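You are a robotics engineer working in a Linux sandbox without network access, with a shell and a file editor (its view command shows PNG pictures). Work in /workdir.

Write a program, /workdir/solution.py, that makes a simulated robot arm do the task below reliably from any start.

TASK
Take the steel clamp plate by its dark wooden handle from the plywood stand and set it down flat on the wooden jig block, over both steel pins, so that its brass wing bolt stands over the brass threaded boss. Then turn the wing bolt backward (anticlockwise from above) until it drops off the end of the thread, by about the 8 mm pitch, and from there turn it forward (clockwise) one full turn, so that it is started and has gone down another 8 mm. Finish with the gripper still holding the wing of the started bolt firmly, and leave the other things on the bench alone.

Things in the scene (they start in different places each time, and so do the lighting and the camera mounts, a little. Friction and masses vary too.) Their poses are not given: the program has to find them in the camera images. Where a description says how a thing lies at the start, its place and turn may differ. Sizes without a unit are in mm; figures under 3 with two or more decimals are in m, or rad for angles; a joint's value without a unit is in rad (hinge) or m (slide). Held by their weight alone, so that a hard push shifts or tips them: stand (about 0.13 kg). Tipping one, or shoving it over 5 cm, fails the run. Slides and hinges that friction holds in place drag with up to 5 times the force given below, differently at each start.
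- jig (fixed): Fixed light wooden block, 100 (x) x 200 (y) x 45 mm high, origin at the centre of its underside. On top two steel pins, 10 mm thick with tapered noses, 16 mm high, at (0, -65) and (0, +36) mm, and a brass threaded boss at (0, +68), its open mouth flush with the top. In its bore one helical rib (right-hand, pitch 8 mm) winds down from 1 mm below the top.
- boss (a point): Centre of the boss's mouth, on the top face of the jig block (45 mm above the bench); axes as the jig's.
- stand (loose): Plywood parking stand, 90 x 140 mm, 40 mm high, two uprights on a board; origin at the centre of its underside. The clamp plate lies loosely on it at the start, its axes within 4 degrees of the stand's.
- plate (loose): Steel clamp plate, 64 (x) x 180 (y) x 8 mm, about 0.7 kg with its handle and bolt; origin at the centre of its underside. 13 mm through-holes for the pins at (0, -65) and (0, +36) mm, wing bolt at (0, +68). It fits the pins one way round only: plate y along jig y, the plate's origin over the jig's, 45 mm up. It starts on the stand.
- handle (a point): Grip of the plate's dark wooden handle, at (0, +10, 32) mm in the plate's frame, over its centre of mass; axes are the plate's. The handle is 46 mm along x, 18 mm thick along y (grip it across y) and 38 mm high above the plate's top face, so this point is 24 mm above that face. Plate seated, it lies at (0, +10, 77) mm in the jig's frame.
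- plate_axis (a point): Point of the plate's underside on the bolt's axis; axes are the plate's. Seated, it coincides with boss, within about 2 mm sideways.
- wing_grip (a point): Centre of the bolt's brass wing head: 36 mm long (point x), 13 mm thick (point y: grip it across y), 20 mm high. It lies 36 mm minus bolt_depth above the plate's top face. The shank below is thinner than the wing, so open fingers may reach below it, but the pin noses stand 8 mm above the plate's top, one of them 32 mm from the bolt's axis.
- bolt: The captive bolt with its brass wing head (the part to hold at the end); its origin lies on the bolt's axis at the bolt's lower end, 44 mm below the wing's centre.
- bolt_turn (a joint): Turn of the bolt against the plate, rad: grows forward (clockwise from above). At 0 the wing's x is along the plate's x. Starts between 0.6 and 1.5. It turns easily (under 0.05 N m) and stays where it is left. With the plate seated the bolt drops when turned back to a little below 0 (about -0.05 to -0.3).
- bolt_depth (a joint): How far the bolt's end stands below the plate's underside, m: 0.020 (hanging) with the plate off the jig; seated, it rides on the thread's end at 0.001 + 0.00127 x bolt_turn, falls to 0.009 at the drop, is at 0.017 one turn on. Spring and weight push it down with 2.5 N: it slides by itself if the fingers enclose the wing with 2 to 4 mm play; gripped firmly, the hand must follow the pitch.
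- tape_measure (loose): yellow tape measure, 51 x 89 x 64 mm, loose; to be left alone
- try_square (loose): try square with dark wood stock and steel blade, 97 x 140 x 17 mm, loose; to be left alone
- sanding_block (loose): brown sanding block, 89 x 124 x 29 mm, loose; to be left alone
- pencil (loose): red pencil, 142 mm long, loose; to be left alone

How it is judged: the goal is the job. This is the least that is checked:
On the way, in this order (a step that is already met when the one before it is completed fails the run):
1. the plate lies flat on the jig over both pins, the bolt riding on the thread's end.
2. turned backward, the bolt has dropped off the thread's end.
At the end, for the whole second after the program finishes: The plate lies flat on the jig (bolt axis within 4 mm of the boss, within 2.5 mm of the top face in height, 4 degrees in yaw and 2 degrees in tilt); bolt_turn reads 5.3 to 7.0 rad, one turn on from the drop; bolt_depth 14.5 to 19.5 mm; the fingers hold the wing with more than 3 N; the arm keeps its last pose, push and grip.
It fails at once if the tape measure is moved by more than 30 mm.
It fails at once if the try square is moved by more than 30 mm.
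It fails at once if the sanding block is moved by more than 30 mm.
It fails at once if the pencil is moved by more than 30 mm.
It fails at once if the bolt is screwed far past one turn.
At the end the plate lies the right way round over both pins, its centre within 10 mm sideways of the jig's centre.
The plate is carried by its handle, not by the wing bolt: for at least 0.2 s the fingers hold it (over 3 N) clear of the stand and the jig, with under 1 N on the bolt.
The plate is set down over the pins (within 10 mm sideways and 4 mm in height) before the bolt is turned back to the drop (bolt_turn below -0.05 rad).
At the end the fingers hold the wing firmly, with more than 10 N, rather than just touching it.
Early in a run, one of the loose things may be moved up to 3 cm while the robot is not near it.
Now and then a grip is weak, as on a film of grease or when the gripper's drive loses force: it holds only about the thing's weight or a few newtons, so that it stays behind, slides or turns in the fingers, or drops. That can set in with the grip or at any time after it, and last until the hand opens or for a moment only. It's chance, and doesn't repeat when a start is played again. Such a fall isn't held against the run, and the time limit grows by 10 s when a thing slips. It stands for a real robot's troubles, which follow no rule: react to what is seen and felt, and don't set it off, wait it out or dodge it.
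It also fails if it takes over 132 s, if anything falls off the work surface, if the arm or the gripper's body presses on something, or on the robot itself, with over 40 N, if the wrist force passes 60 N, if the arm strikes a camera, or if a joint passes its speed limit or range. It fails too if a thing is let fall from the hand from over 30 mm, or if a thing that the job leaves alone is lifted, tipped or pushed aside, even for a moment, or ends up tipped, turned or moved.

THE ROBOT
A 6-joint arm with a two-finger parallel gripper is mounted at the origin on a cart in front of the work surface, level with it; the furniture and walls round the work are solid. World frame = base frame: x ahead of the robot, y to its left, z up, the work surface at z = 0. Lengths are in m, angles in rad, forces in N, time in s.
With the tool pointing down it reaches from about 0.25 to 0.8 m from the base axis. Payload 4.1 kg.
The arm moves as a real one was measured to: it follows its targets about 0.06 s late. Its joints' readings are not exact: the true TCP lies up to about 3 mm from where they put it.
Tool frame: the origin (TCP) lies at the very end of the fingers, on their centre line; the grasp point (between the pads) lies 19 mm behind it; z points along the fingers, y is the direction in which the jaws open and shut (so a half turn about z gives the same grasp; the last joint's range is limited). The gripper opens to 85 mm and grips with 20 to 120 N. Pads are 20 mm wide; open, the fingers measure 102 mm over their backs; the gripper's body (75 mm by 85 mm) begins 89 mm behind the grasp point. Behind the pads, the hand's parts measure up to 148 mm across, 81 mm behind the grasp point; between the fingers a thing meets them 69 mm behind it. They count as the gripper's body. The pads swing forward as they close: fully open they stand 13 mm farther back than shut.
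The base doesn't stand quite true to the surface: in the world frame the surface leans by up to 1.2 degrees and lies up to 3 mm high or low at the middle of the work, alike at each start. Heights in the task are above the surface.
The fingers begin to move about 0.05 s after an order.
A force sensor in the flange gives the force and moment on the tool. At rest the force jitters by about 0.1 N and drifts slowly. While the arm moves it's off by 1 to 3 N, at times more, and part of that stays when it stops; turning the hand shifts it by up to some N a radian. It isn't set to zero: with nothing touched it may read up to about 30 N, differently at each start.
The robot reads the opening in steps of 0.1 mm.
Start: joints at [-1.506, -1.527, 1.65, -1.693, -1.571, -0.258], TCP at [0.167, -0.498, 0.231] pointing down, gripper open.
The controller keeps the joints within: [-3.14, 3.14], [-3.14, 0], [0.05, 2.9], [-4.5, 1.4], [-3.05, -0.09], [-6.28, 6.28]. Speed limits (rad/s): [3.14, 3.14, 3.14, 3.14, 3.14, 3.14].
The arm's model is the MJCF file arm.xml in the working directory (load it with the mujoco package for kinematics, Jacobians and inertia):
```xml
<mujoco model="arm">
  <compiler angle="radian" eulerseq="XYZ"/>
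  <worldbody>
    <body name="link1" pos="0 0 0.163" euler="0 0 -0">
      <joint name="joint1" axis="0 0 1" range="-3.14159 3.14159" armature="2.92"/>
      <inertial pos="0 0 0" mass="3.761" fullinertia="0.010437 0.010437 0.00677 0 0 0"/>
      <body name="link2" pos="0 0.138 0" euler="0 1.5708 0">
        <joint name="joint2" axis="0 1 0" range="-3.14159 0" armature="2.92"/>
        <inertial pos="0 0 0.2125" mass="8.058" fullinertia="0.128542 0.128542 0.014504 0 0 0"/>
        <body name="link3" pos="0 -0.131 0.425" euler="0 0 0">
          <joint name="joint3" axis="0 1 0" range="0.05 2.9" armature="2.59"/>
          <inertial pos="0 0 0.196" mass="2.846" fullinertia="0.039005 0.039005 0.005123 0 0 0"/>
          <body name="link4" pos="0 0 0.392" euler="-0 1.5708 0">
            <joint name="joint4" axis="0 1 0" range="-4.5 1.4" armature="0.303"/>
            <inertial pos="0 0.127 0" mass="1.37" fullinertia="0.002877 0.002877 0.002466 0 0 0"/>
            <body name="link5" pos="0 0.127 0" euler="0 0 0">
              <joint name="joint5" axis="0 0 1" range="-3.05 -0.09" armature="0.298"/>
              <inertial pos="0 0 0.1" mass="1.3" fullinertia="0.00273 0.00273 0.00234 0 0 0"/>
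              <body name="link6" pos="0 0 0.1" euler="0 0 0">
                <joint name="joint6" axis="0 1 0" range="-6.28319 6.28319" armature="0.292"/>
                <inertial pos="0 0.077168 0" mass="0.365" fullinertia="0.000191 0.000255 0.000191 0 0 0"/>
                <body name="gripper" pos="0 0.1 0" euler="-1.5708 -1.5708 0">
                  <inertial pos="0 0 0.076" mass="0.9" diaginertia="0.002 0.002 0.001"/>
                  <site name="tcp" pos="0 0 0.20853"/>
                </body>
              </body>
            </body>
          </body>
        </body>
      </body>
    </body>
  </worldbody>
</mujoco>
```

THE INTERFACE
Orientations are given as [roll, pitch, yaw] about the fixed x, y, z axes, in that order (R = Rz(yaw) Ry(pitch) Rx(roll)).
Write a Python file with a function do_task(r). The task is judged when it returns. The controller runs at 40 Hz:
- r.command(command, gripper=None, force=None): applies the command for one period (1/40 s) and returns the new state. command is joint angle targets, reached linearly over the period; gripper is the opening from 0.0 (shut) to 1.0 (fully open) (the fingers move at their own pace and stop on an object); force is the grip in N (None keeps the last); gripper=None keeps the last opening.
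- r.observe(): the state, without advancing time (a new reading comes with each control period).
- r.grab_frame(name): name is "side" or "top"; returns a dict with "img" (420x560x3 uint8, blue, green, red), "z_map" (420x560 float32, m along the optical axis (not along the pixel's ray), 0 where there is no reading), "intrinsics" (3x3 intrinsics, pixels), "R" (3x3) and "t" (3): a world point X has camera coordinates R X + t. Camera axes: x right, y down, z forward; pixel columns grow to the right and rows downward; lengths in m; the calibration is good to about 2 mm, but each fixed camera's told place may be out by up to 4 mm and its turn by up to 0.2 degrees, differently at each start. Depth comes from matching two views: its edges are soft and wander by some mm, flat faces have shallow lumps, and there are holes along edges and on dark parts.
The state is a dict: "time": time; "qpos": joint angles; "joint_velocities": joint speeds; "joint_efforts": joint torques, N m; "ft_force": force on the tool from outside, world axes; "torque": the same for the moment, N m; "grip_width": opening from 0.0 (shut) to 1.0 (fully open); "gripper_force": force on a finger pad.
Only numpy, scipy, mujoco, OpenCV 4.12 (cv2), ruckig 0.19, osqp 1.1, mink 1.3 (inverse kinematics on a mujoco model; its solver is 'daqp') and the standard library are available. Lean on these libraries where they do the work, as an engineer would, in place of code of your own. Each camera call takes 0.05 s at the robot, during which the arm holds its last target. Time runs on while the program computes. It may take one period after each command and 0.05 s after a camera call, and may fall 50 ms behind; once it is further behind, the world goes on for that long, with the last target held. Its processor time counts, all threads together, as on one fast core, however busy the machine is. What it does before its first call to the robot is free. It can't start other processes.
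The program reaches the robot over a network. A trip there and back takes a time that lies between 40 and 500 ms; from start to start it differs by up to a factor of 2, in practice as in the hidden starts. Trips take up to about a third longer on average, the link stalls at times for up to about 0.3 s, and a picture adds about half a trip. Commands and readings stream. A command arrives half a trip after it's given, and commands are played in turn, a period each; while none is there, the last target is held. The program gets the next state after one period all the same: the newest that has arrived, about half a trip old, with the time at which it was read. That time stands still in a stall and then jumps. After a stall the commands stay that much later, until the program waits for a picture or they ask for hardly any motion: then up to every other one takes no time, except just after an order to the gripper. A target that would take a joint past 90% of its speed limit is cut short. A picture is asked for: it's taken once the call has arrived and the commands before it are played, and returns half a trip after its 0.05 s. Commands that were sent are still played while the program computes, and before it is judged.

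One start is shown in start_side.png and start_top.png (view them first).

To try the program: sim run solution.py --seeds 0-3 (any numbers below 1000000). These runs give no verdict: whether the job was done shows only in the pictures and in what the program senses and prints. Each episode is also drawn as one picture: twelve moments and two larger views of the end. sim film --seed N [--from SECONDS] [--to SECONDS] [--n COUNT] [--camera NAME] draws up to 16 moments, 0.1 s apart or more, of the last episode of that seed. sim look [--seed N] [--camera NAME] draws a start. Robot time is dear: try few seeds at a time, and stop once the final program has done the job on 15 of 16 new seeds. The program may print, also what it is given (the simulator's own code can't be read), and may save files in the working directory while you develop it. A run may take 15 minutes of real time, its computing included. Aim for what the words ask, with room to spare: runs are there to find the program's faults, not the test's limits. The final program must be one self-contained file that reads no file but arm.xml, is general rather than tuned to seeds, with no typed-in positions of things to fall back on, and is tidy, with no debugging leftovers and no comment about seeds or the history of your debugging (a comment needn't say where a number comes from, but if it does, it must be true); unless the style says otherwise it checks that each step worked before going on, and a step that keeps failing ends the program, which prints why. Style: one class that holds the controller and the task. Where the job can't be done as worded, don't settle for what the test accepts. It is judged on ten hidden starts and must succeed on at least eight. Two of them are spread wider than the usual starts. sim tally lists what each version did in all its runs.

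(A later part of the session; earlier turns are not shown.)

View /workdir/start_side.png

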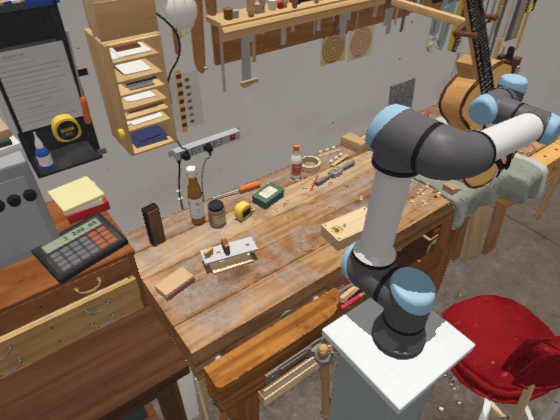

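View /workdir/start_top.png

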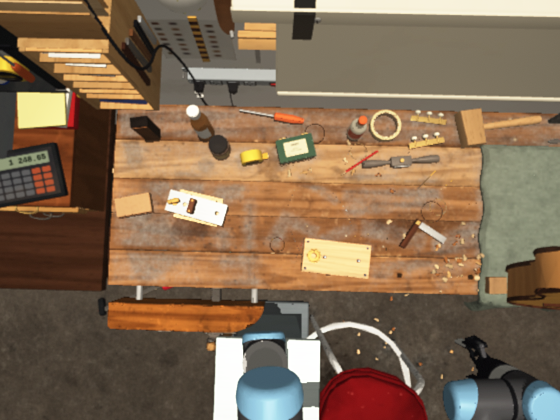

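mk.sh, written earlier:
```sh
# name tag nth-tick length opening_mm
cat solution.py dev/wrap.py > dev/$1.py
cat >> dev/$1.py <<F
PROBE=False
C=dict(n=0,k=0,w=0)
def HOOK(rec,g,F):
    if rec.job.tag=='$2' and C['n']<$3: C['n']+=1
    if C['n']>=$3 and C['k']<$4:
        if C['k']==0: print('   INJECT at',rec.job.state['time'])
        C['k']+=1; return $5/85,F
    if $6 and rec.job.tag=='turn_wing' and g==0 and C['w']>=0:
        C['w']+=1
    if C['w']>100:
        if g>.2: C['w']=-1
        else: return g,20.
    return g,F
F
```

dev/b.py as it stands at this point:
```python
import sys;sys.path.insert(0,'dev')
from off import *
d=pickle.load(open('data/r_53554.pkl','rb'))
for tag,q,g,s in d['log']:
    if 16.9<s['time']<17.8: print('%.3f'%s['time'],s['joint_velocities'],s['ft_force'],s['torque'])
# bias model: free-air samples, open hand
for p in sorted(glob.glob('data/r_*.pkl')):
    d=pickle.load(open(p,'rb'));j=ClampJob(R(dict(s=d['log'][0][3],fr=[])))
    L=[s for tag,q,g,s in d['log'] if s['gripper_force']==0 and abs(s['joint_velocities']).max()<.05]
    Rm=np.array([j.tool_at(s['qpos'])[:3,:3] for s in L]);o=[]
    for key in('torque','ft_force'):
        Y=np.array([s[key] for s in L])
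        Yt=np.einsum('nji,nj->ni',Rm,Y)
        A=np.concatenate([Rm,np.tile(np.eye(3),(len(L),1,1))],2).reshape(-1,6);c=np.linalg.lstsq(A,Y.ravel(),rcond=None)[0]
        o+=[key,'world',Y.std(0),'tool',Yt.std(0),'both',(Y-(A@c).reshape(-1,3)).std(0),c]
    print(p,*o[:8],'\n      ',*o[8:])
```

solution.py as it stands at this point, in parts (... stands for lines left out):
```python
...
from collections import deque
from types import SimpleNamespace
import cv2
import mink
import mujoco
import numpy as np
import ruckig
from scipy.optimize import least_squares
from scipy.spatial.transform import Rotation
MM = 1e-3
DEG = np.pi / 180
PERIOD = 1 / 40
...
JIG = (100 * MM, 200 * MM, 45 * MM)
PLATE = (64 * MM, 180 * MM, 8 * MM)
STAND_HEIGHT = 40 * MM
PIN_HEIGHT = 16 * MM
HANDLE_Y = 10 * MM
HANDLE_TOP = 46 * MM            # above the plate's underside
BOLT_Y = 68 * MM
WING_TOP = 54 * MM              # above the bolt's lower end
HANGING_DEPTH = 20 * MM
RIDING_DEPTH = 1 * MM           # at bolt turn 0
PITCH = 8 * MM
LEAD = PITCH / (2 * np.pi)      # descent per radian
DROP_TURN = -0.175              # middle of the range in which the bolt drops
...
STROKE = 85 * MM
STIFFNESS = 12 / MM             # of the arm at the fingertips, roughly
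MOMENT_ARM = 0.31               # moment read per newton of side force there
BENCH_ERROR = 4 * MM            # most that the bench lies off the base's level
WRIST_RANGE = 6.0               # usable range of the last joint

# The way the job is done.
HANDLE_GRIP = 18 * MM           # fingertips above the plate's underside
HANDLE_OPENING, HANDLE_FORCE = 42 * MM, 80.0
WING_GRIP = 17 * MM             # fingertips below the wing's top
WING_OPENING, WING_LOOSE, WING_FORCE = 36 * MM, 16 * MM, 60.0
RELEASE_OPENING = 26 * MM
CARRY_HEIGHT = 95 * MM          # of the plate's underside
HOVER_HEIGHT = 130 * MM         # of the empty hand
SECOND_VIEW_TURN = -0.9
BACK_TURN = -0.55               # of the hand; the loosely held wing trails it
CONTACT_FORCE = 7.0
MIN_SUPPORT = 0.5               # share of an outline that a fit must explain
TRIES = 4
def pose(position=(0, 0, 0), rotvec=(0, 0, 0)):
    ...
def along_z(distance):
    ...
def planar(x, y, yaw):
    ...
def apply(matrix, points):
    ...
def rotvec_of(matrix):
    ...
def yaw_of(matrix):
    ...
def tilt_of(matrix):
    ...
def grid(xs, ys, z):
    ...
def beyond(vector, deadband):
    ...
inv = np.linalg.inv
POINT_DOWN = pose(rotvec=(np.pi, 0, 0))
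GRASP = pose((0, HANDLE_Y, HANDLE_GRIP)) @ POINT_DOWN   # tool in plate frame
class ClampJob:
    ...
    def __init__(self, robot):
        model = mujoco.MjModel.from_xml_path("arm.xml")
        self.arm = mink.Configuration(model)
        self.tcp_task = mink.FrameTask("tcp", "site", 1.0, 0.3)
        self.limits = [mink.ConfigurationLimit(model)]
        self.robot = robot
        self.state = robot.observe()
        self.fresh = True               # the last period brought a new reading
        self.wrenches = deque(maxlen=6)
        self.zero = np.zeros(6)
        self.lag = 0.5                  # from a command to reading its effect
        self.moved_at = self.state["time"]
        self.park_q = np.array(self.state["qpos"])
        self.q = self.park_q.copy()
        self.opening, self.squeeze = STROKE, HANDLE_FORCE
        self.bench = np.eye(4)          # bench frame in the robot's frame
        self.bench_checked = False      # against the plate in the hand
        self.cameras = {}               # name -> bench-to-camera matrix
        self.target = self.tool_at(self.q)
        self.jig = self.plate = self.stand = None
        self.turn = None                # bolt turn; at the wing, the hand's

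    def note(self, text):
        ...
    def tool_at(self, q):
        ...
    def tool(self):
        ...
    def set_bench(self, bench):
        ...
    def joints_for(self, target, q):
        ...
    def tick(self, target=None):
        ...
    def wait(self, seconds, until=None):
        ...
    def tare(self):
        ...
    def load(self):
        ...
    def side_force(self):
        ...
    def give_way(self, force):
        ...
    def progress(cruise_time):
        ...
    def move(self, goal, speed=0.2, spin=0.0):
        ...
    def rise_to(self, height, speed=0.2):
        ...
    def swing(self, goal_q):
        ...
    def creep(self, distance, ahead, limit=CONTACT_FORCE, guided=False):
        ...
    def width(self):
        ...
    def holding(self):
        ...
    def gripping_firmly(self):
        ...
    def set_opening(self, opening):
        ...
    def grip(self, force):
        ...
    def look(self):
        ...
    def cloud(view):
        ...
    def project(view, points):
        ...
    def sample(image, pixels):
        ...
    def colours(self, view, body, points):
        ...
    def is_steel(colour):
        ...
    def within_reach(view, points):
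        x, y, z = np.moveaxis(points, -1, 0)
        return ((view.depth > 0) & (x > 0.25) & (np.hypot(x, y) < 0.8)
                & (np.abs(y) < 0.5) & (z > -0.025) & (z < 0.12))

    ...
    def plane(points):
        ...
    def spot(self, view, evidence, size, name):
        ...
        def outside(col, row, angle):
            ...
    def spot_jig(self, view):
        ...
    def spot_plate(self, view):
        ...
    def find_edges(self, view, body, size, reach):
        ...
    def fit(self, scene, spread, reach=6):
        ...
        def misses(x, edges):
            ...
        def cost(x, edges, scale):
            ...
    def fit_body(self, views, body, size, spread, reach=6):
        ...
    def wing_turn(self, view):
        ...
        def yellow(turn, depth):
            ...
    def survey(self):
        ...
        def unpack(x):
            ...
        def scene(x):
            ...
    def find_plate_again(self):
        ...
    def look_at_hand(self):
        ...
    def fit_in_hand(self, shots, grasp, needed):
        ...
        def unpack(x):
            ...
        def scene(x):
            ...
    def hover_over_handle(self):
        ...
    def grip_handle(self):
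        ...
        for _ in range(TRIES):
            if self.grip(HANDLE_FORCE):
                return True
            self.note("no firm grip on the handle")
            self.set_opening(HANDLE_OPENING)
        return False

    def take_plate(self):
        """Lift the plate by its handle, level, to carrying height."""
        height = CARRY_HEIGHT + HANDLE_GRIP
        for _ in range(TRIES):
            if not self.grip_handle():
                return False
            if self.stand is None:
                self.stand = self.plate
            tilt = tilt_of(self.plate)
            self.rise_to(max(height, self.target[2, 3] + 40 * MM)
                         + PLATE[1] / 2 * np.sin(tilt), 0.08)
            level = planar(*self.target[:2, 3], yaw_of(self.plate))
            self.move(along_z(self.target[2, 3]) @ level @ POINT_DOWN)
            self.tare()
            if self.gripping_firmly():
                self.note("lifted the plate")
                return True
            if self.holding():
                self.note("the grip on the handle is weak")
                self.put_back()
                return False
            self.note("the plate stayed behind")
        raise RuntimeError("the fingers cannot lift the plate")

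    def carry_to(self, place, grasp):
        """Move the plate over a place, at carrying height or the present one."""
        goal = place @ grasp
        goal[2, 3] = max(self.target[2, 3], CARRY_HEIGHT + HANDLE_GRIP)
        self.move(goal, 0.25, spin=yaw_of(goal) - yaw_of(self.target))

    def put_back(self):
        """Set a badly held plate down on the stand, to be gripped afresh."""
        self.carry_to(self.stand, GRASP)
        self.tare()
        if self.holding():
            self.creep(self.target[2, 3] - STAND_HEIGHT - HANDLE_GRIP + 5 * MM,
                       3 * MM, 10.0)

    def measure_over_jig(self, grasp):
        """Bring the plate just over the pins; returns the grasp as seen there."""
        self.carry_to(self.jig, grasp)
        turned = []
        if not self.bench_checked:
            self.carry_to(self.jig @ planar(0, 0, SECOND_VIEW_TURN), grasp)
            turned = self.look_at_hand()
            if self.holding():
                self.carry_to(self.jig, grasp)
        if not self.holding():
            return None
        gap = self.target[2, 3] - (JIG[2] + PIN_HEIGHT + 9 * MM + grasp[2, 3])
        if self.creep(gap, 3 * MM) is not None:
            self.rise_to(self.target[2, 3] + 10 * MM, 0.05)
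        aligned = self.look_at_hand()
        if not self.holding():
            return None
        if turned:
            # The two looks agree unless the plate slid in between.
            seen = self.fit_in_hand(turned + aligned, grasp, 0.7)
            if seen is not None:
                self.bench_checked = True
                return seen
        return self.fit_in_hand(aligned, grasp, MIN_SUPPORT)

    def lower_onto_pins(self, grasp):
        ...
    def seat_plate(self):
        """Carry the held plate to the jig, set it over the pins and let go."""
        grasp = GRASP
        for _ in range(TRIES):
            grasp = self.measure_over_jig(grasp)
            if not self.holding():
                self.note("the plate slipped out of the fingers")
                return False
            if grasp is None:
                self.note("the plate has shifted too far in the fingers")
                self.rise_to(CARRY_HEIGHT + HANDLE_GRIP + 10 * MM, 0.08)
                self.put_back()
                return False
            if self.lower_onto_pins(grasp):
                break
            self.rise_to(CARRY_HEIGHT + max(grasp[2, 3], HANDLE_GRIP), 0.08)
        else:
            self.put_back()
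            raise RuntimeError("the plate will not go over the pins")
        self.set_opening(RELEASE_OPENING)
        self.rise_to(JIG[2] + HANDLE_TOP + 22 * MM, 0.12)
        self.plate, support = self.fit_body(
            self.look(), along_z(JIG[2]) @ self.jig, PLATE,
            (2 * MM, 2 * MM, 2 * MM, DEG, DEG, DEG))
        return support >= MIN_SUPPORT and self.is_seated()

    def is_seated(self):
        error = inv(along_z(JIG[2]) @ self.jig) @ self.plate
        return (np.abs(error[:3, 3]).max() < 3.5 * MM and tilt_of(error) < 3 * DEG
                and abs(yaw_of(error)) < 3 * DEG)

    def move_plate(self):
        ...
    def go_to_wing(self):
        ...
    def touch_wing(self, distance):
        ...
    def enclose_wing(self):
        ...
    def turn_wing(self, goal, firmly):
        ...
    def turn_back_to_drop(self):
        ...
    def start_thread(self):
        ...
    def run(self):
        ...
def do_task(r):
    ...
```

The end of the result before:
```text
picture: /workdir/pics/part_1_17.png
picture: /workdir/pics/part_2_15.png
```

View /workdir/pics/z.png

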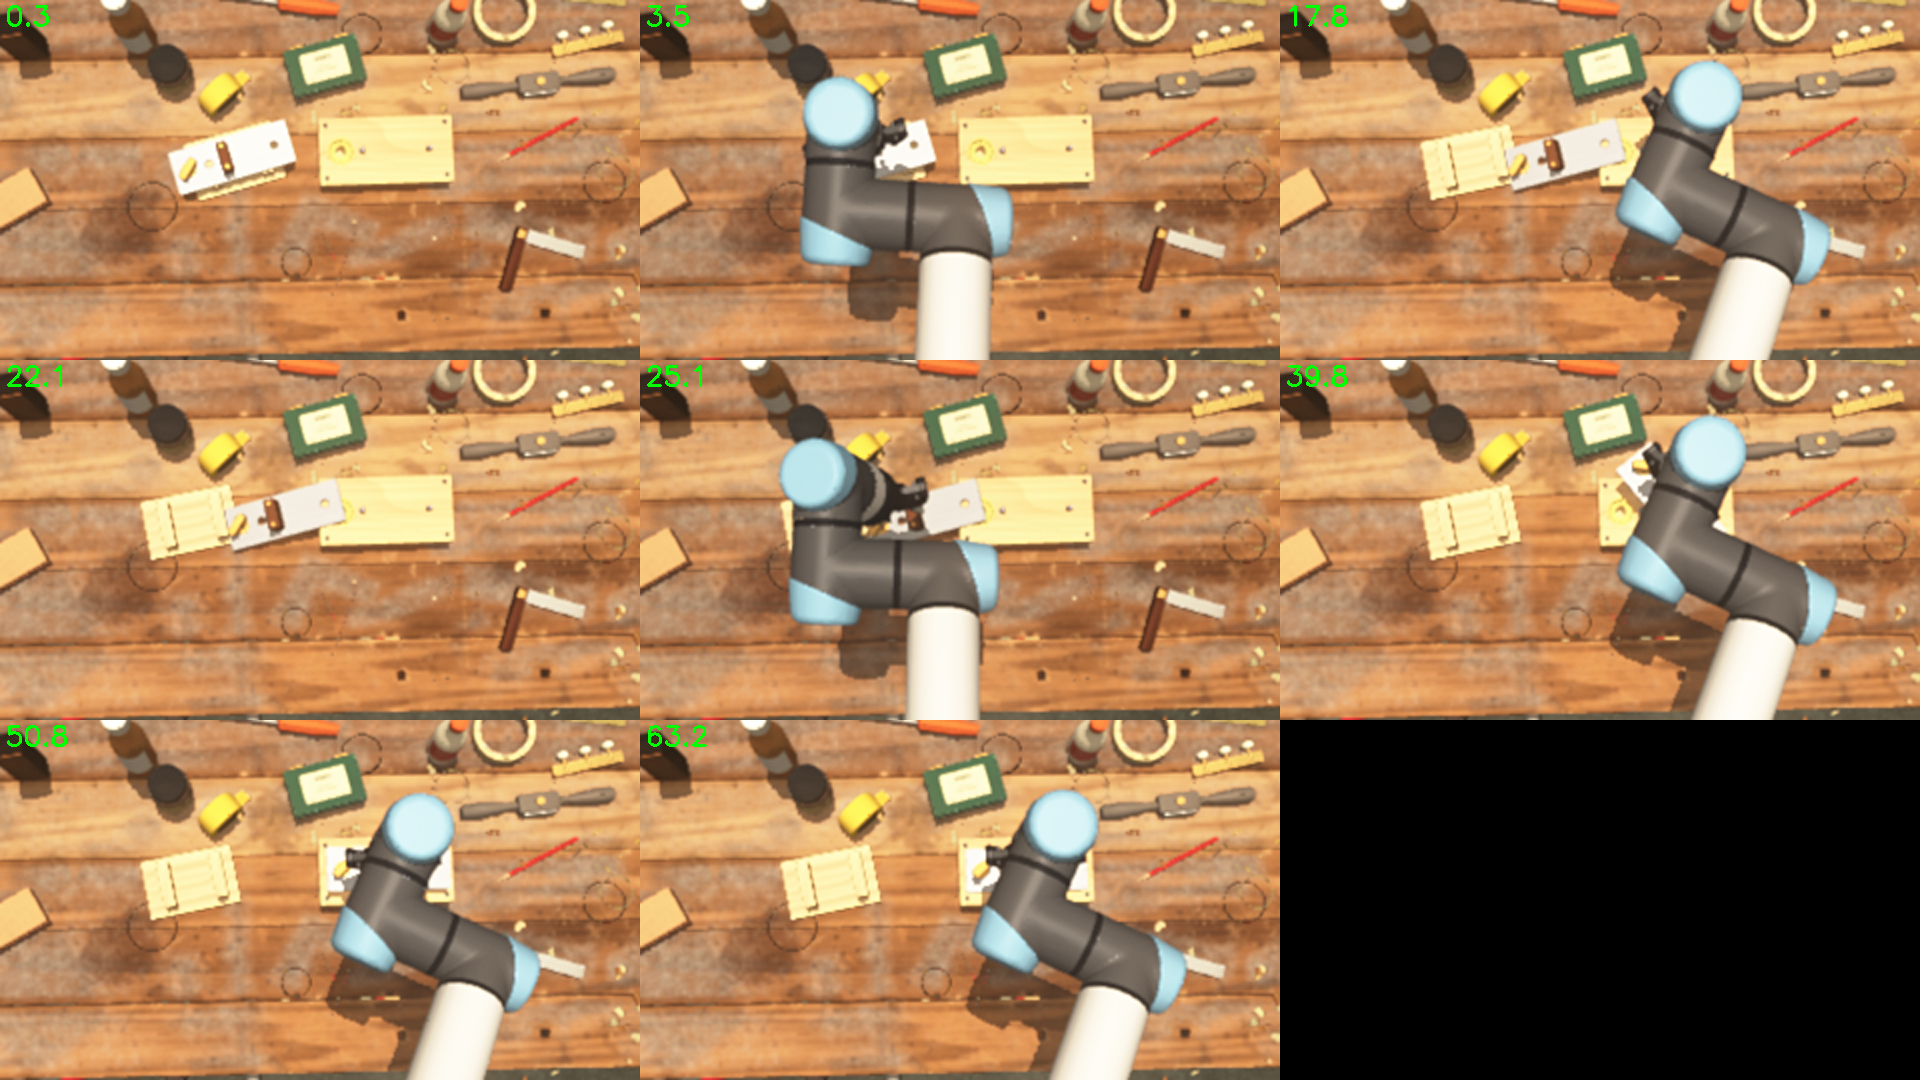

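```bash
cd /workdir; python3 - <<'E'
s=open('solution.py').read()
def rep(a,b):
    global s
    assert s.count(a)==1,(s.count(a),a)
    s=s.replace(a,b)
def between(a,b,new):
    global s
    i=s.index(a);j=s.index(b,i);s=s[:i]+new+s[j:]
rep("CARRY_HEIGHT = 95","CARRY_HEIGHT = 90")
rep("self.jig = self.plate = self.stand = None","self.jig = self.plate = None")
between("    def take_plate(","    def measure_over_jig(",'''    def take_plate(self):
        """Lift the plate by its handle, level, to carrying height."""
        for _ in range(TRIES):
            if not self.grip_handle():
                return False
            clear = max(CARRY_HEIGHT + HANDLE_GRIP, self.target[2, 3] + 40 * MM)
            self.rise_to(clear + PLATE[1] / 2 * np.sin(tilt_of(self.plate)), 0.08)
            self.tare()
            if self.gripping_firmly():
                self.note("lifted the plate")
                self.carry_to(planar(*self.plate[:2, 3], yaw_of(self.plate)), GRASP)
                return True
            if self.holding():
                self.note("the grip on the handle is weak")
                self.set_down()
                return False
            self.note("the plate stayed behind")
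        raise RuntimeError("the fingers cannot lift the plate")

    def carry_to(self, place, grasp):
        """Move the plate over a place, at carrying height."""
        goal = place @ grasp
        goal[2, 3] = CARRY_HEIGHT + max(grasp[2, 3], HANDLE_GRIP)
        spin = yaw_of(goal) - yaw_of(self.target)
        self.move(goal, 0.25, spin if abs(spin) < 1.9 * np.pi else 0.0)

    def set_down(self):
        """Lower a badly held plate onto what lies below, to be gripped afresh."""
        self.creep(self.target[2, 3] - HANDLE_GRIP + 5 * MM, 3 * MM, 10.0)

''')
rep('''                self.rise_to(CARRY_HEIGHT + HANDLE_GRIP + 10 * MM, 0.08)
                self.put_back()
''','''                self.set_down()
''')
rep('''            self.put_back()
            raise''','''            self.set_down()
            raise''')
rep('''            self.rise_to(CARRY_HEIGHT + max(grasp[2, 3], HANDLE_GRIP), 0.08)
''','''            self.rise_to(CARRY_HEIGHT + max(grasp[2, 3], HANDLE_GRIP), 0.08)
''')
open('solution.py','w').write(s)
s=open('dev/wrap.py').read()
rep("put_back","set_down")
rep("    def is_seated",'''    def grip_handle(s):
        p=s.plate; ok=super().grip_handle(); print('     hover moved',((inv(p)@s.plate)[:2,3]*1e3).round(1)); return ok
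    def is_seated''')
open('dev/wrap.py','w').write(s)
s=open('dev/mk.sh').read()
rep("else: return g,20.","else: return 12.4/85,F")
open('dev/mk.sh','w').write(s)
E
bash dev/mk.sh fa carry_to 30 2 18.5 True; bash dev/mk.sh fb measure_over_jig 50 2 18.2 False; bash dev/mk.sh fc lower_onto_pins 60 400 17.9 False
sed -i "s/C\['k'\]+=1; return 17.9/C['k']+=1 if g==0 else 999; return 17.9/" dev/fc.py
sim run dev/fa.py --seeds 18; sim run dev/fb.py --seeds 19;  sim run dev/fc.py --seeds 20; sim tally | tail -4
```

```text
seed 18: ran (65.43 s, 0.57 s of it while the program computed)
  peaks (forces smoothed over 0.04 s; joint_speed as a share of its limit): {'wrist_N': 19.18, 'joint_speed': 0.44}
  printed:
       0.7 s  found jig and plate, bolt turn 1.42 rad
         hover moved [-0.7 -0.8]
      12.1 s  lifted the plate
       INJECT at 12.7833
         hand [ 4.2  0.2 -4. ] [-0.1 -1.6 -0.2] shift [2.5 3.8]
      29.6 s  the hand came to rest -1.1 mm from the seated height
         seat [-0.3 -0.3 -0.2] [-0.2 -0.1 -0.1]
      31.7 s  the plate lies flat over both pins
         touch 99.1 [ 0.2 67.6]
         touch 93.2 [ 1.2 67.6]
      48.7 s  turned back; the bolt has dropped 8.3 mm
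      57.5 s  the grip on the wing is weak
      63.9 s  turned forward, 7.8 mm down; holding the wing with 59 N
         lag 0.36 [1.0, 0.96, 0.64, 0.93, 0.83, 0.67, 0.78, 0.87] end load [-0.44  0.09  2.   -0.08 -0.13 -0.05] xy [ 1.4 67.7] w 8.8 turn 6.11
         data/r_43176.pkl
seed 18 drawn, picture: /workdir/pics/film_31_18.png
1 run
seed 19: ran (63.42 s, 0.48 s of it while the program computed)
  peaks (forces smoothed over 0.04 s; joint_speed as a share of its limit): {'wrist_N': 15.73, 'joint_speed': 0.45}
  printed:
       0.8 s  found jig and plate, bolt turn 0.98 rad
         hover moved [-0.1 -0.2]
      12.3 s  lifted the plate
       INJECT at 19.5667
         hand [ 5.7  0.  -0.8] [ 0.1 -0.2 -0.2] shift [4.9 1.2]
      30.6 s  the hand came to rest +0.3 mm from the seated height
         seat [0.4 0.5 0.5] [ 0.2  0.2 -0. ]
      32.8 s  the plate lies flat over both pins
         touch 99.9 [ 0.8 68.5]
         touch 93.5 [ 0.7 68.1]
      48.8 s  turned back; the bolt has dropped 8.3 mm
      61.9 s  turned forward, 8.0 mm down; holding the wing with 59 N
         lag 0.38 [1.0, 0.99, 0.82, 0.91, 0.86, 0.85, 0.84, 0.92] end load [ 0.73  1.32  5.12  0.14 -0.2   0.03] xy [ 1.5 68.1] w 8.8 turn 6.11
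         data/r_52808.pkl
seed 19 drawn, picture: /workdir/pics/film_32_19.png
1 run
seed 20: ran (78.45 s, 0.47 s of it while the program computed)
  peaks (forces smoothed over 0.04 s; joint_speed as a share of its limit): {'wrist_N': 28.14, 'joint_speed': 0.45}
  printed:
       1.1 s  found jig and plate, bolt turn 1.10 rad
         hover moved [-0.1  0.1]
      14.8 s  lifted the plate
         hand [1.3 0.2 0.3] [-0.  -0.1 -0.1] shift [ 1.5 -4.4]
       INJECT at 28.4333
      40.3 s  the hand came to rest +2.7 mm from the seated height
         seat [-0.6  0.2  0.3] [ 0.2 -0.  -0.2]
      42.9 s  the plate lies flat over both pins
         touch 97.8 [ 0.2 68. ]
         touch 91.8 [ 0.1 67.5]
      62.9 s  turned back; the bolt has dropped 8.1 mm
      76.8 s  turned forward, 8.1 mm down; holding the wing with 58 N
         lag 0.53 [1.0, 0.91, 0.91, 0.95, 0.88, 0.81, 0.81, 0.79] end load [-0.46  2.03  4.79  0.36 -0.13  0.08] xy [ 0.1 68. ] w 8.8 turn 6.11
         data/r_43066.pkl
seed 20 drawn, picture: /workdir/pics/film_33_20.png
1 run
version 10, dev/fa.py: 1 runs, on seeds 18; peak wrist force 19 N, highest fall 0 mm, largest shift of a thing to be left alone 0 mm
version 11, dev/fb.py: 1 runs, on seeds 19; peak wrist force 16 N, highest fall 0 mm, largest shift of a thing to be left alone 0 mm
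version 12, dev/fc.py: 1 runs, on seeds 20; peak wrist force 28 N, highest fall 0 mm, largest shift of a thing to be left alone 0 mm
The program as it stands hasn't run.
```

```bash
cd /workdir; python3 - <<'E'
s=open('solution.py').read()
def rep(a,b):
    global s
    assert s.count(a)==1,(s.count(a),a)
    s=s.replace(a,b)
rep('''        spin = yaw_of(goal) - yaw_of(self.target)
        self.move(goal, 0.25, spin if abs(spin) < 1.9 * np.pi else 0.0)
''','''        spin = (yaw_of(goal) - yaw_of(self.target) + np.pi) % (2 * np.pi) - np.pi
        wrist = self.q[5] - spin
        if abs(wrist) > WRIST_RANGE - 1.0:      # the long way round, then
            spin += 2 * np.pi * np.sign(wrist)
        self.move(goal, 0.25, spin)
''')
rep("np.hypot(x, y) < 0.8)","np.hypot(x, y) < 0.85)");rep("np.abs(y) < 0.5)","np.abs(y) < 0.55)")
open('solution.py','w').write(s)
E
cat > dev/st.py <<'E'
import sys;sys.path.insert(0,'.')
from solution import *
import pickle,glob
from multiprocessing import Pool
np.set_printoptions(precision=1,suppress=True,linewidth=220)
class R:
    gain=np.ones(3)
    def observe(s): return s.s
    def grab_frame(s,n): f=dict(s.f[n]);f['img']=np.clip(f['img']*s.gain,0,255).astype(np.uint8);return f
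    def at(s,d,k): s.f={n:f for _,n,f,_ in d['fr'][2*k:2*k+2]};s.s=d['fr'][2*k+1][3]
ClampJob.note=lambda s,t:None
def one(p):
    d=pickle.load(open(p,'rb'));r=R();r.at(d,0);j=ClampJob(r);j.survey();o=p+' jig %s %.0f plate %s %.0f'%(j.jig[:2,3]*1e3,yaw_of(j.jig)/DEG,j.plate[:2,3]*1e3,yaw_of(j.plate)/DEG)
    r.at(d,1);V=j.look();sp=(10*MM,10*MM,0,0,0,3*DEG);T0,s0=j.fit_body(V,j.plate,PLATE,sp,10);o+=' moved %s'%((inv(j.plate)@T0)[:2,3]*1e3)
    c=j.colours(V[1],T0,grid(np.linspace(-.025,.025,8),np.linspace(-.085,-.03,12),.008));ch=(c[:,2]-c[:,0])/(c[:,2]+c[:,0]);o+=' chroma%% %s minblue %.0f'%(np.percentile(ch,[10,50,80])*100,np.percentile(c[:,0],10))
    o+='\n    shift:'
    for a in np.arange(8)*np.pi/4:
        T,s=j.fit_body(V,T0@planar(.03*np.cos(a),.03*np.sin(a),.1*np.sin(3*a)),PLATE,sp,10);e=np.linalg.norm((inv(T0)@T)[:2,3])*1e3;o+=' %.0f/%.2f%s'%(e,s,'!!' if e>3 and s>=.5 else '')
    if len(d['fr'])==10:
        shots=[]
        for k in(2,3): r.at(d,k);shots+=[(v,j.tool()) for v in j.look()]
        b=j.bench;g0=j.fit_in_hand(shots,GRASP,.5);P0=inv(j.bench)@b@shots[-1][1]@inv(g0);o+='\n    slip:'
        for x,z,ry in[(0,10,0),(0,20,0),(8,5,8),(-8,15,-8),(0,5,15),(0,0,0)]:
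            j.bench=b;g=GRASP@pose((x*MM,0,z*MM),(0,ry*DEG,0))@inv(GRASP)@g0
            g=j.fit_in_hand(shots,g,.7) if z else None
            if g is None: o+=' B';g=j.fit_in_hand(shots[2:],GRASP@pose((x*MM,0,z*MM),(0,ry*DEG,0))@inv(GRASP)@g0,.5)
            if g is None: o+=' None';continue
            E=inv(P0)@inv(j.bench)@b@shots[-1][1]@inv(g);o+=' %s%.0f'%(E[:3,3]*1e3,tilt_of(E)/DEG)
    o+='\n    light:'
    for gain in[(.9,1,1.05),(1.08,1,.93),(1.2,1.2,1.2),(.6,.6,.6)]:
        r.gain=np.array(gain);r.at(d,0);k=ClampJob(r)
        try:
            ok=k.survey();r.at(d,1);T,s=k.fit_body(k.look(),k.plate,PLATE,sp,10);o+=' %.1f,%.1f/%.2f'%(np.linalg.norm((k.jig-j.jig)[:2,3])*1e3,np.linalg.norm((T-T0)[:2,3])*1e3,s)
        except Exception as e: o+=' FAIL'
    return o
if __name__=='__main__':
    for o in Pool(4).imap(one,sorted(glob.glob('data/r_*.pkl'))): print(o)
E
OMP_NUM_THREADS=1 python3 dev/st.py
```

```text
data/r_42272.pkl jig [422.7 -87.7] -13 plate [585.6  44.9] -8 moved [ 0.2 -0.6] chroma% [0.9 1.  1.4] minblue 229
    shift: 0/0.85 0/0.86 0/0.85 0/0.85 0/0.85 0/0.85 0/0.85 0/0.85
    slip: [-0.2  0.1  0.4]0 [-0.3  0.2  0.8]0 [-0.4  0.   0.1]4 [0.2 0.3 0.7]5 [-0.1  0.   0. ]0 B [0.  0.  0.1]0
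    light: 0.1,1.4/0.09 0.0,0.1/0.86 0.0,0.2/0.80 0.0,0.3/0.78
data/r_43066.pkl jig [ 430.6 -221.5] -1 plate [567.1 190.3] -9 moved [-0.   0.1] chroma% [1.  1.1 1.2] minblue 215
    shift: 0/0.87 0/0.88 0/0.88 0/0.89 0/0.88 0/0.87 0/0.87 0/0.87
    slip: [-0.3  0.2  0.8]0 [-0.5  0.4  1.8]0 [-0.9 -0.2  0.3]6 [-0.   0.1  0.1]1 [-0.3 -0.   0. ]1 B [-0.2  0.2 -0. ]0
    light: FAIL 0.0,0.1/0.89 0.0,0.2/0.88 0.0,0.0/0.86
data/r_43176.pkl jig [ 431.7 -210.7] -17 plate [530.3 211.5] 25 moved [-0.7 -0.8] chroma% [1.5 1.8 2.3] minblue 111
    shift: 0/0.83 0/0.83 0/0.83 0/0.83 0/0.83 0/0.83 0/0.83 0/0.81
    slip: [-0. -0. -0.]0 [-0. -0. -0.]0 [-0.1 -0.1 -0.2]1 [-0.1  0.1  0.1]1 [-0.2 -0.1 -0.2]1 B [-0.6  0.3  0.6]0
    light: 0.3,3.9/0.08 0.0,0.3/0.95 0.0,0.8/0.79 0.1,0.7/0.83
data/r_43420.pkl jig [ 434.2 -162.1] -18 plate [456.2  98.3] -22 moved [-0.1 -0.3] chroma% [1.9 2.  2.1] minblue 221
    shift: 0/0.92 0/0.92 31/0.13 0/0.92 0/0.92 0/0.92 0/0.92 0/0.92
    light: 0.1,0.0/0.32 0.0,0.1/0.95 0.2,0.4/0.92 0.0,0.0/0.92
data/r_46304.pkl jig [ 463.  -192.8] -6 plate [588.3  70.2] -18 moved [-0.4  0.3] chroma% [2.6 2.9 3.4] minblue 109
    shift: 0/0.82 0/0.82 30/0.16 0/0.82 0/0.83 0/0.83 0/0.82 0/0.82
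    slip: [-0.3  0.3  0.5]0 [-0.5  0.5  1. ]0 [-0.6 -0.2  0.1]5 [0.  0.1 0.1]0 [-0.1 -0.  -0. ]1 B [ 0.1 -0.  -0.1]0
    light: 0.2,0.3/0.00 0.0,0.2/0.86 0.0,0.1/0.84 0.0,0.0/0.84
data/r_47155.pkl jig [ 471.5 -104.9] -5 plate [580.7 293.3] -5 moved [-0.   0.3] chroma% [0.7 0.8 1. ] minblue 196
    shift: 0/0.81 0/0.82 0/0.81 0/0.82 0/0.81 0/0.82 35/0.20 0/0.81
    slip: [-0.2  0.1  0.4]0 [-0.3  0.2  0.7]0 [-0.3  0.1 -0.1]4 [-0. -0.  0.]0 [-0. -0. -0.]1 B [ 0.1 -0.1 -0.1]0
    light: 0.1,3.0/0.00 0.0,0.1/0.81 0.1,0.2/0.77 0.0,0.0/0.82
data/r_50958.pkl jig [ 509.6 -158.1] -20 plate [555.8 301. ] 34 moved [-0.  -0.2] chroma% [1.2 1.4 1.6] minblue 122
    shift: 0/0.95 0/0.95 0/0.95 0/0.95 0/0.95 0/0.95 0/0.95 0/0.95
    slip: [-0.4  0.2  0.5]0 [-0.8  0.4  1.1]0 [-0.6  0.1  0.1]5 [-0.3  0.5  1.2]5 [-0.1 -0.  -0.1]1 B [-0.2  0.1  0. ]0
    light: 0.2,3.5/0.09 0.0,0.3/0.91 0.1,0.3/0.86 0.0,0.0/0.95
data/r_50977.pkl jig [ 509.7 -265. ] 4 plate [467.2 124.7] 3 moved [-0.1 -0.1] chroma% [2.1 2.3 2.4] minblue 207
    shift: 0/0.94 0/0.94 30/0.16 0/0.94 0/0.94 0/0.94 0/0.94 0/0.94
    slip: [-0.3  0.2  0.7]0 [-0.6  0.3  1.6]0 [-0.7 -0.2  0.4]6 [0.2 0.7 1.6]7 [-0.2 -0.   0.1]1 B [-0.1  0.   0. ]0
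    light: 0.1,1.5/0.17 0.0,0.1/0.96 0.2,0.5/0.94 0.0,0.0/0.93
data/r_52707.pkl jig [ 527.1 -231.9] -17 plate [533.   98.3] -11 moved [-0.1 -0.1] chroma% [2.4 3.  4.5] minblue 123
    shift: 0/0.86 0/0.87 0/0.87 0/0.87 0/0.87 0/0.87 0/0.87 0/0.87
    slip: [-0.6  0.2  0.9]0 [-1.2  0.4  1.7]0 [-0.2 -0.   0.1]1 [-0.4  0.5  1.4]6 [-0.2 -0.1  0.1]2 B [ 0.2 -0.1 -0.4]0
    light: 0.0,0.5/0.00 0.1,0.1/0.85 0.1,1.0/0.86 0.0,0.0/0.87
data/r_52808.pkl jig [ 528.1 -223.4] -18 plate [559.7 187.4] 15 moved [-0.1 -0.2] chroma% [2.7 2.9 3.2] minblue 151
    shift: 0/0.86 0/0.86 0/0.86 0/0.87 0/0.87 0/0.88 0/0.86 0/0.87
    slip: [-0.7  0.1  1. ]0 [-1.3  0.3  2. ]0 [-0.1 -0.1  0.1]0 [-0.1  0.   0.3]1 [-0.2 -0.1  0.1]0 B [-0.  -0.2 -0.1]0
    light: 0.0,1.9/0.02 0.1,0.5/0.88 0.2,1.8/0.75 0.0,0.3/0.88
data/r_53174.pkl jig [ 531.7 -143.3] -7 plate [416.8 279.7] 15 moved [-0.5 -0.8] chroma% [4.9 5.2 5.9] minblue 120
    shift: 0/0.82 0/0.82 0/0.82 0/0.82 39/0.12 0/0.82 38/0.05 0/0.82
    slip: [-0.2  0.3  0.4]0 [-0.5  0.6  1. ]0 [-0.4 -0.2  0. ]5 [-0.2  0.5  1.1]5 [ 0.  -0.  -0.1]0 B [-0.2  0.3  0.3]0
    light: 0.3,0.9/0.15 0.0,0.1/0.86 0.1,0.1/0.78 0.0,0.0/0.84
data/r_53521.pkl jig [ 535.2 -143.2] 11 plate [476.4 100. ] -12 moved [ 0.2 -0.5] chroma% [1.4 1.5 1.6] minblue 229
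    shift: 0/0.85 0/0.85 0/0.85 0/0.85 0/0.85 0/0.85 0/0.85 0/0.85
    slip: [-0.2  0.2  0.6]0 [-0.4  0.3  1.1]0 [-0.4  0.   0. ]5 [0.1 0.3 1.3]5 [-0.1  0.  -0. ]1 B [ 0.2 -0.2 -0.2]0
    light: 0.1,1.3/0.12 0.0,0.2/0.85 0.1,0.3/0.81 0.0,0.0/0.85
data/r_53554.pkl jig [ 535.5 -119.4] 18 plate [539.8 271.9] -16 moved [ 0.2 -0.3] chroma% [2.8 3.  3.1] minblue 207
    shift: 0/0.88 0/0.88 0/0.88 0/0.88 0/0.88 34/0.14 34/0.14 0/0.88
    slip: [-0.2  0.2  0.5]0 [-0.4  0.4  1.1]0 [-0.6 -0.2  0.1]5 [0.1 0.5 1.3]6 [-0.1  0.  -0.1]1 B [ 0.1 -0.  -0.1]0
    light: FAIL 0.0,0.2/0.88 0.1,0.6/0.85 0.0,0.0/0.87
data/r_53983.pkl jig [ 539.8 -194.1] -13 plate [546.9 120.8] 12 moved [-0.2  0. ] chroma% [1.  1.1 1.3] minblue 169
    shift: 0/0.92 0/0.92 0/0.92 0/0.92 0/0.92 0/0.92 0/0.92 0/0.92
    slip: [-0.5  0.2  0.7]0 [-0.8  0.4  1.2]0 [-0.8 -0.   0.6]5 [-0.1  0.   0.1]1 [-0.1 -0.   0. ]0 B [-0.2  0.1  0. ]0
    light: 0.0,0.3/0.24 0.0,0.0/0.94 0.2,0.2/0.92 0.0,0.0/0.91
data/r_56919.pkl jig [ 569.2 -282.9] -6 plate [428.6 185.3] 31 moved [-0.3 -0.4] chroma% [2.3 2.5 2.8] minblue 168
    shift: 36/0.08 0/0.90 0/0.91 0/0.91 0/0.91 0/0.92 0/0.91 0/0.90
    light: 0.1,0.8/0.07 0.0,0.2/0.94 0.1,0.1/0.86 0.0,0.0/0.90
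data/r_57621.pkl jig [576.2 -61.2] -11 plate [446.  169.5] -12 moved [-0.1 -0.5] chroma% [1.6 1.8 2.3] minblue 130
    shift: 0/0.89 0/0.90 0/0.90 0/0.90 0/0.90 0/0.89 35/0.12 0/0.89
    light: 0.2,1.8/0.01 0.1,0.0/0.93 0.1,0.2/0.89 0.0,0.0/0.88
data/r_60069.pkl jig [ 600.7 -189.1] -7 plate [626.1  90. ] -6 moved [-0.2  0.1] chroma% [3.4 3.6 4.1] minblue 157
    shift: 0/0.82 0/0.82 0/0.82 0/0.82 0/0.82 0/0.82 0/0.82 0/0.81
    slip: [-0.5  0.3  0.7]0 [-1.1  0.7  1.6]0 [-0.  -0.  -0.1]0 [-0.  0.  0.]0 [-0.1 -0.  -0.1]1 B [ 0.2 -0.2 -0.5]0
    light: 0.0,1.3/0.07 0.0,0.1/0.84 0.0,0.4/0.81 0.0,0.0/0.82
data/r_60239.pkl jig [ 602.4 -157.2] 1 plate [597.2  74.3] 15 moved [-0.3 -0.4] chroma% [4.6 4.7 5.3] minblue 163
    shift: 0/0.76 0/0.76 0/0.76 0/0.76 0/0.76 0/0.76 0/0.76 0/0.76
    light: 0.1,0.5/0.04 0.0,0.2/0.90 0.1,0.3/0.78 0.0,0.0/0.76
```

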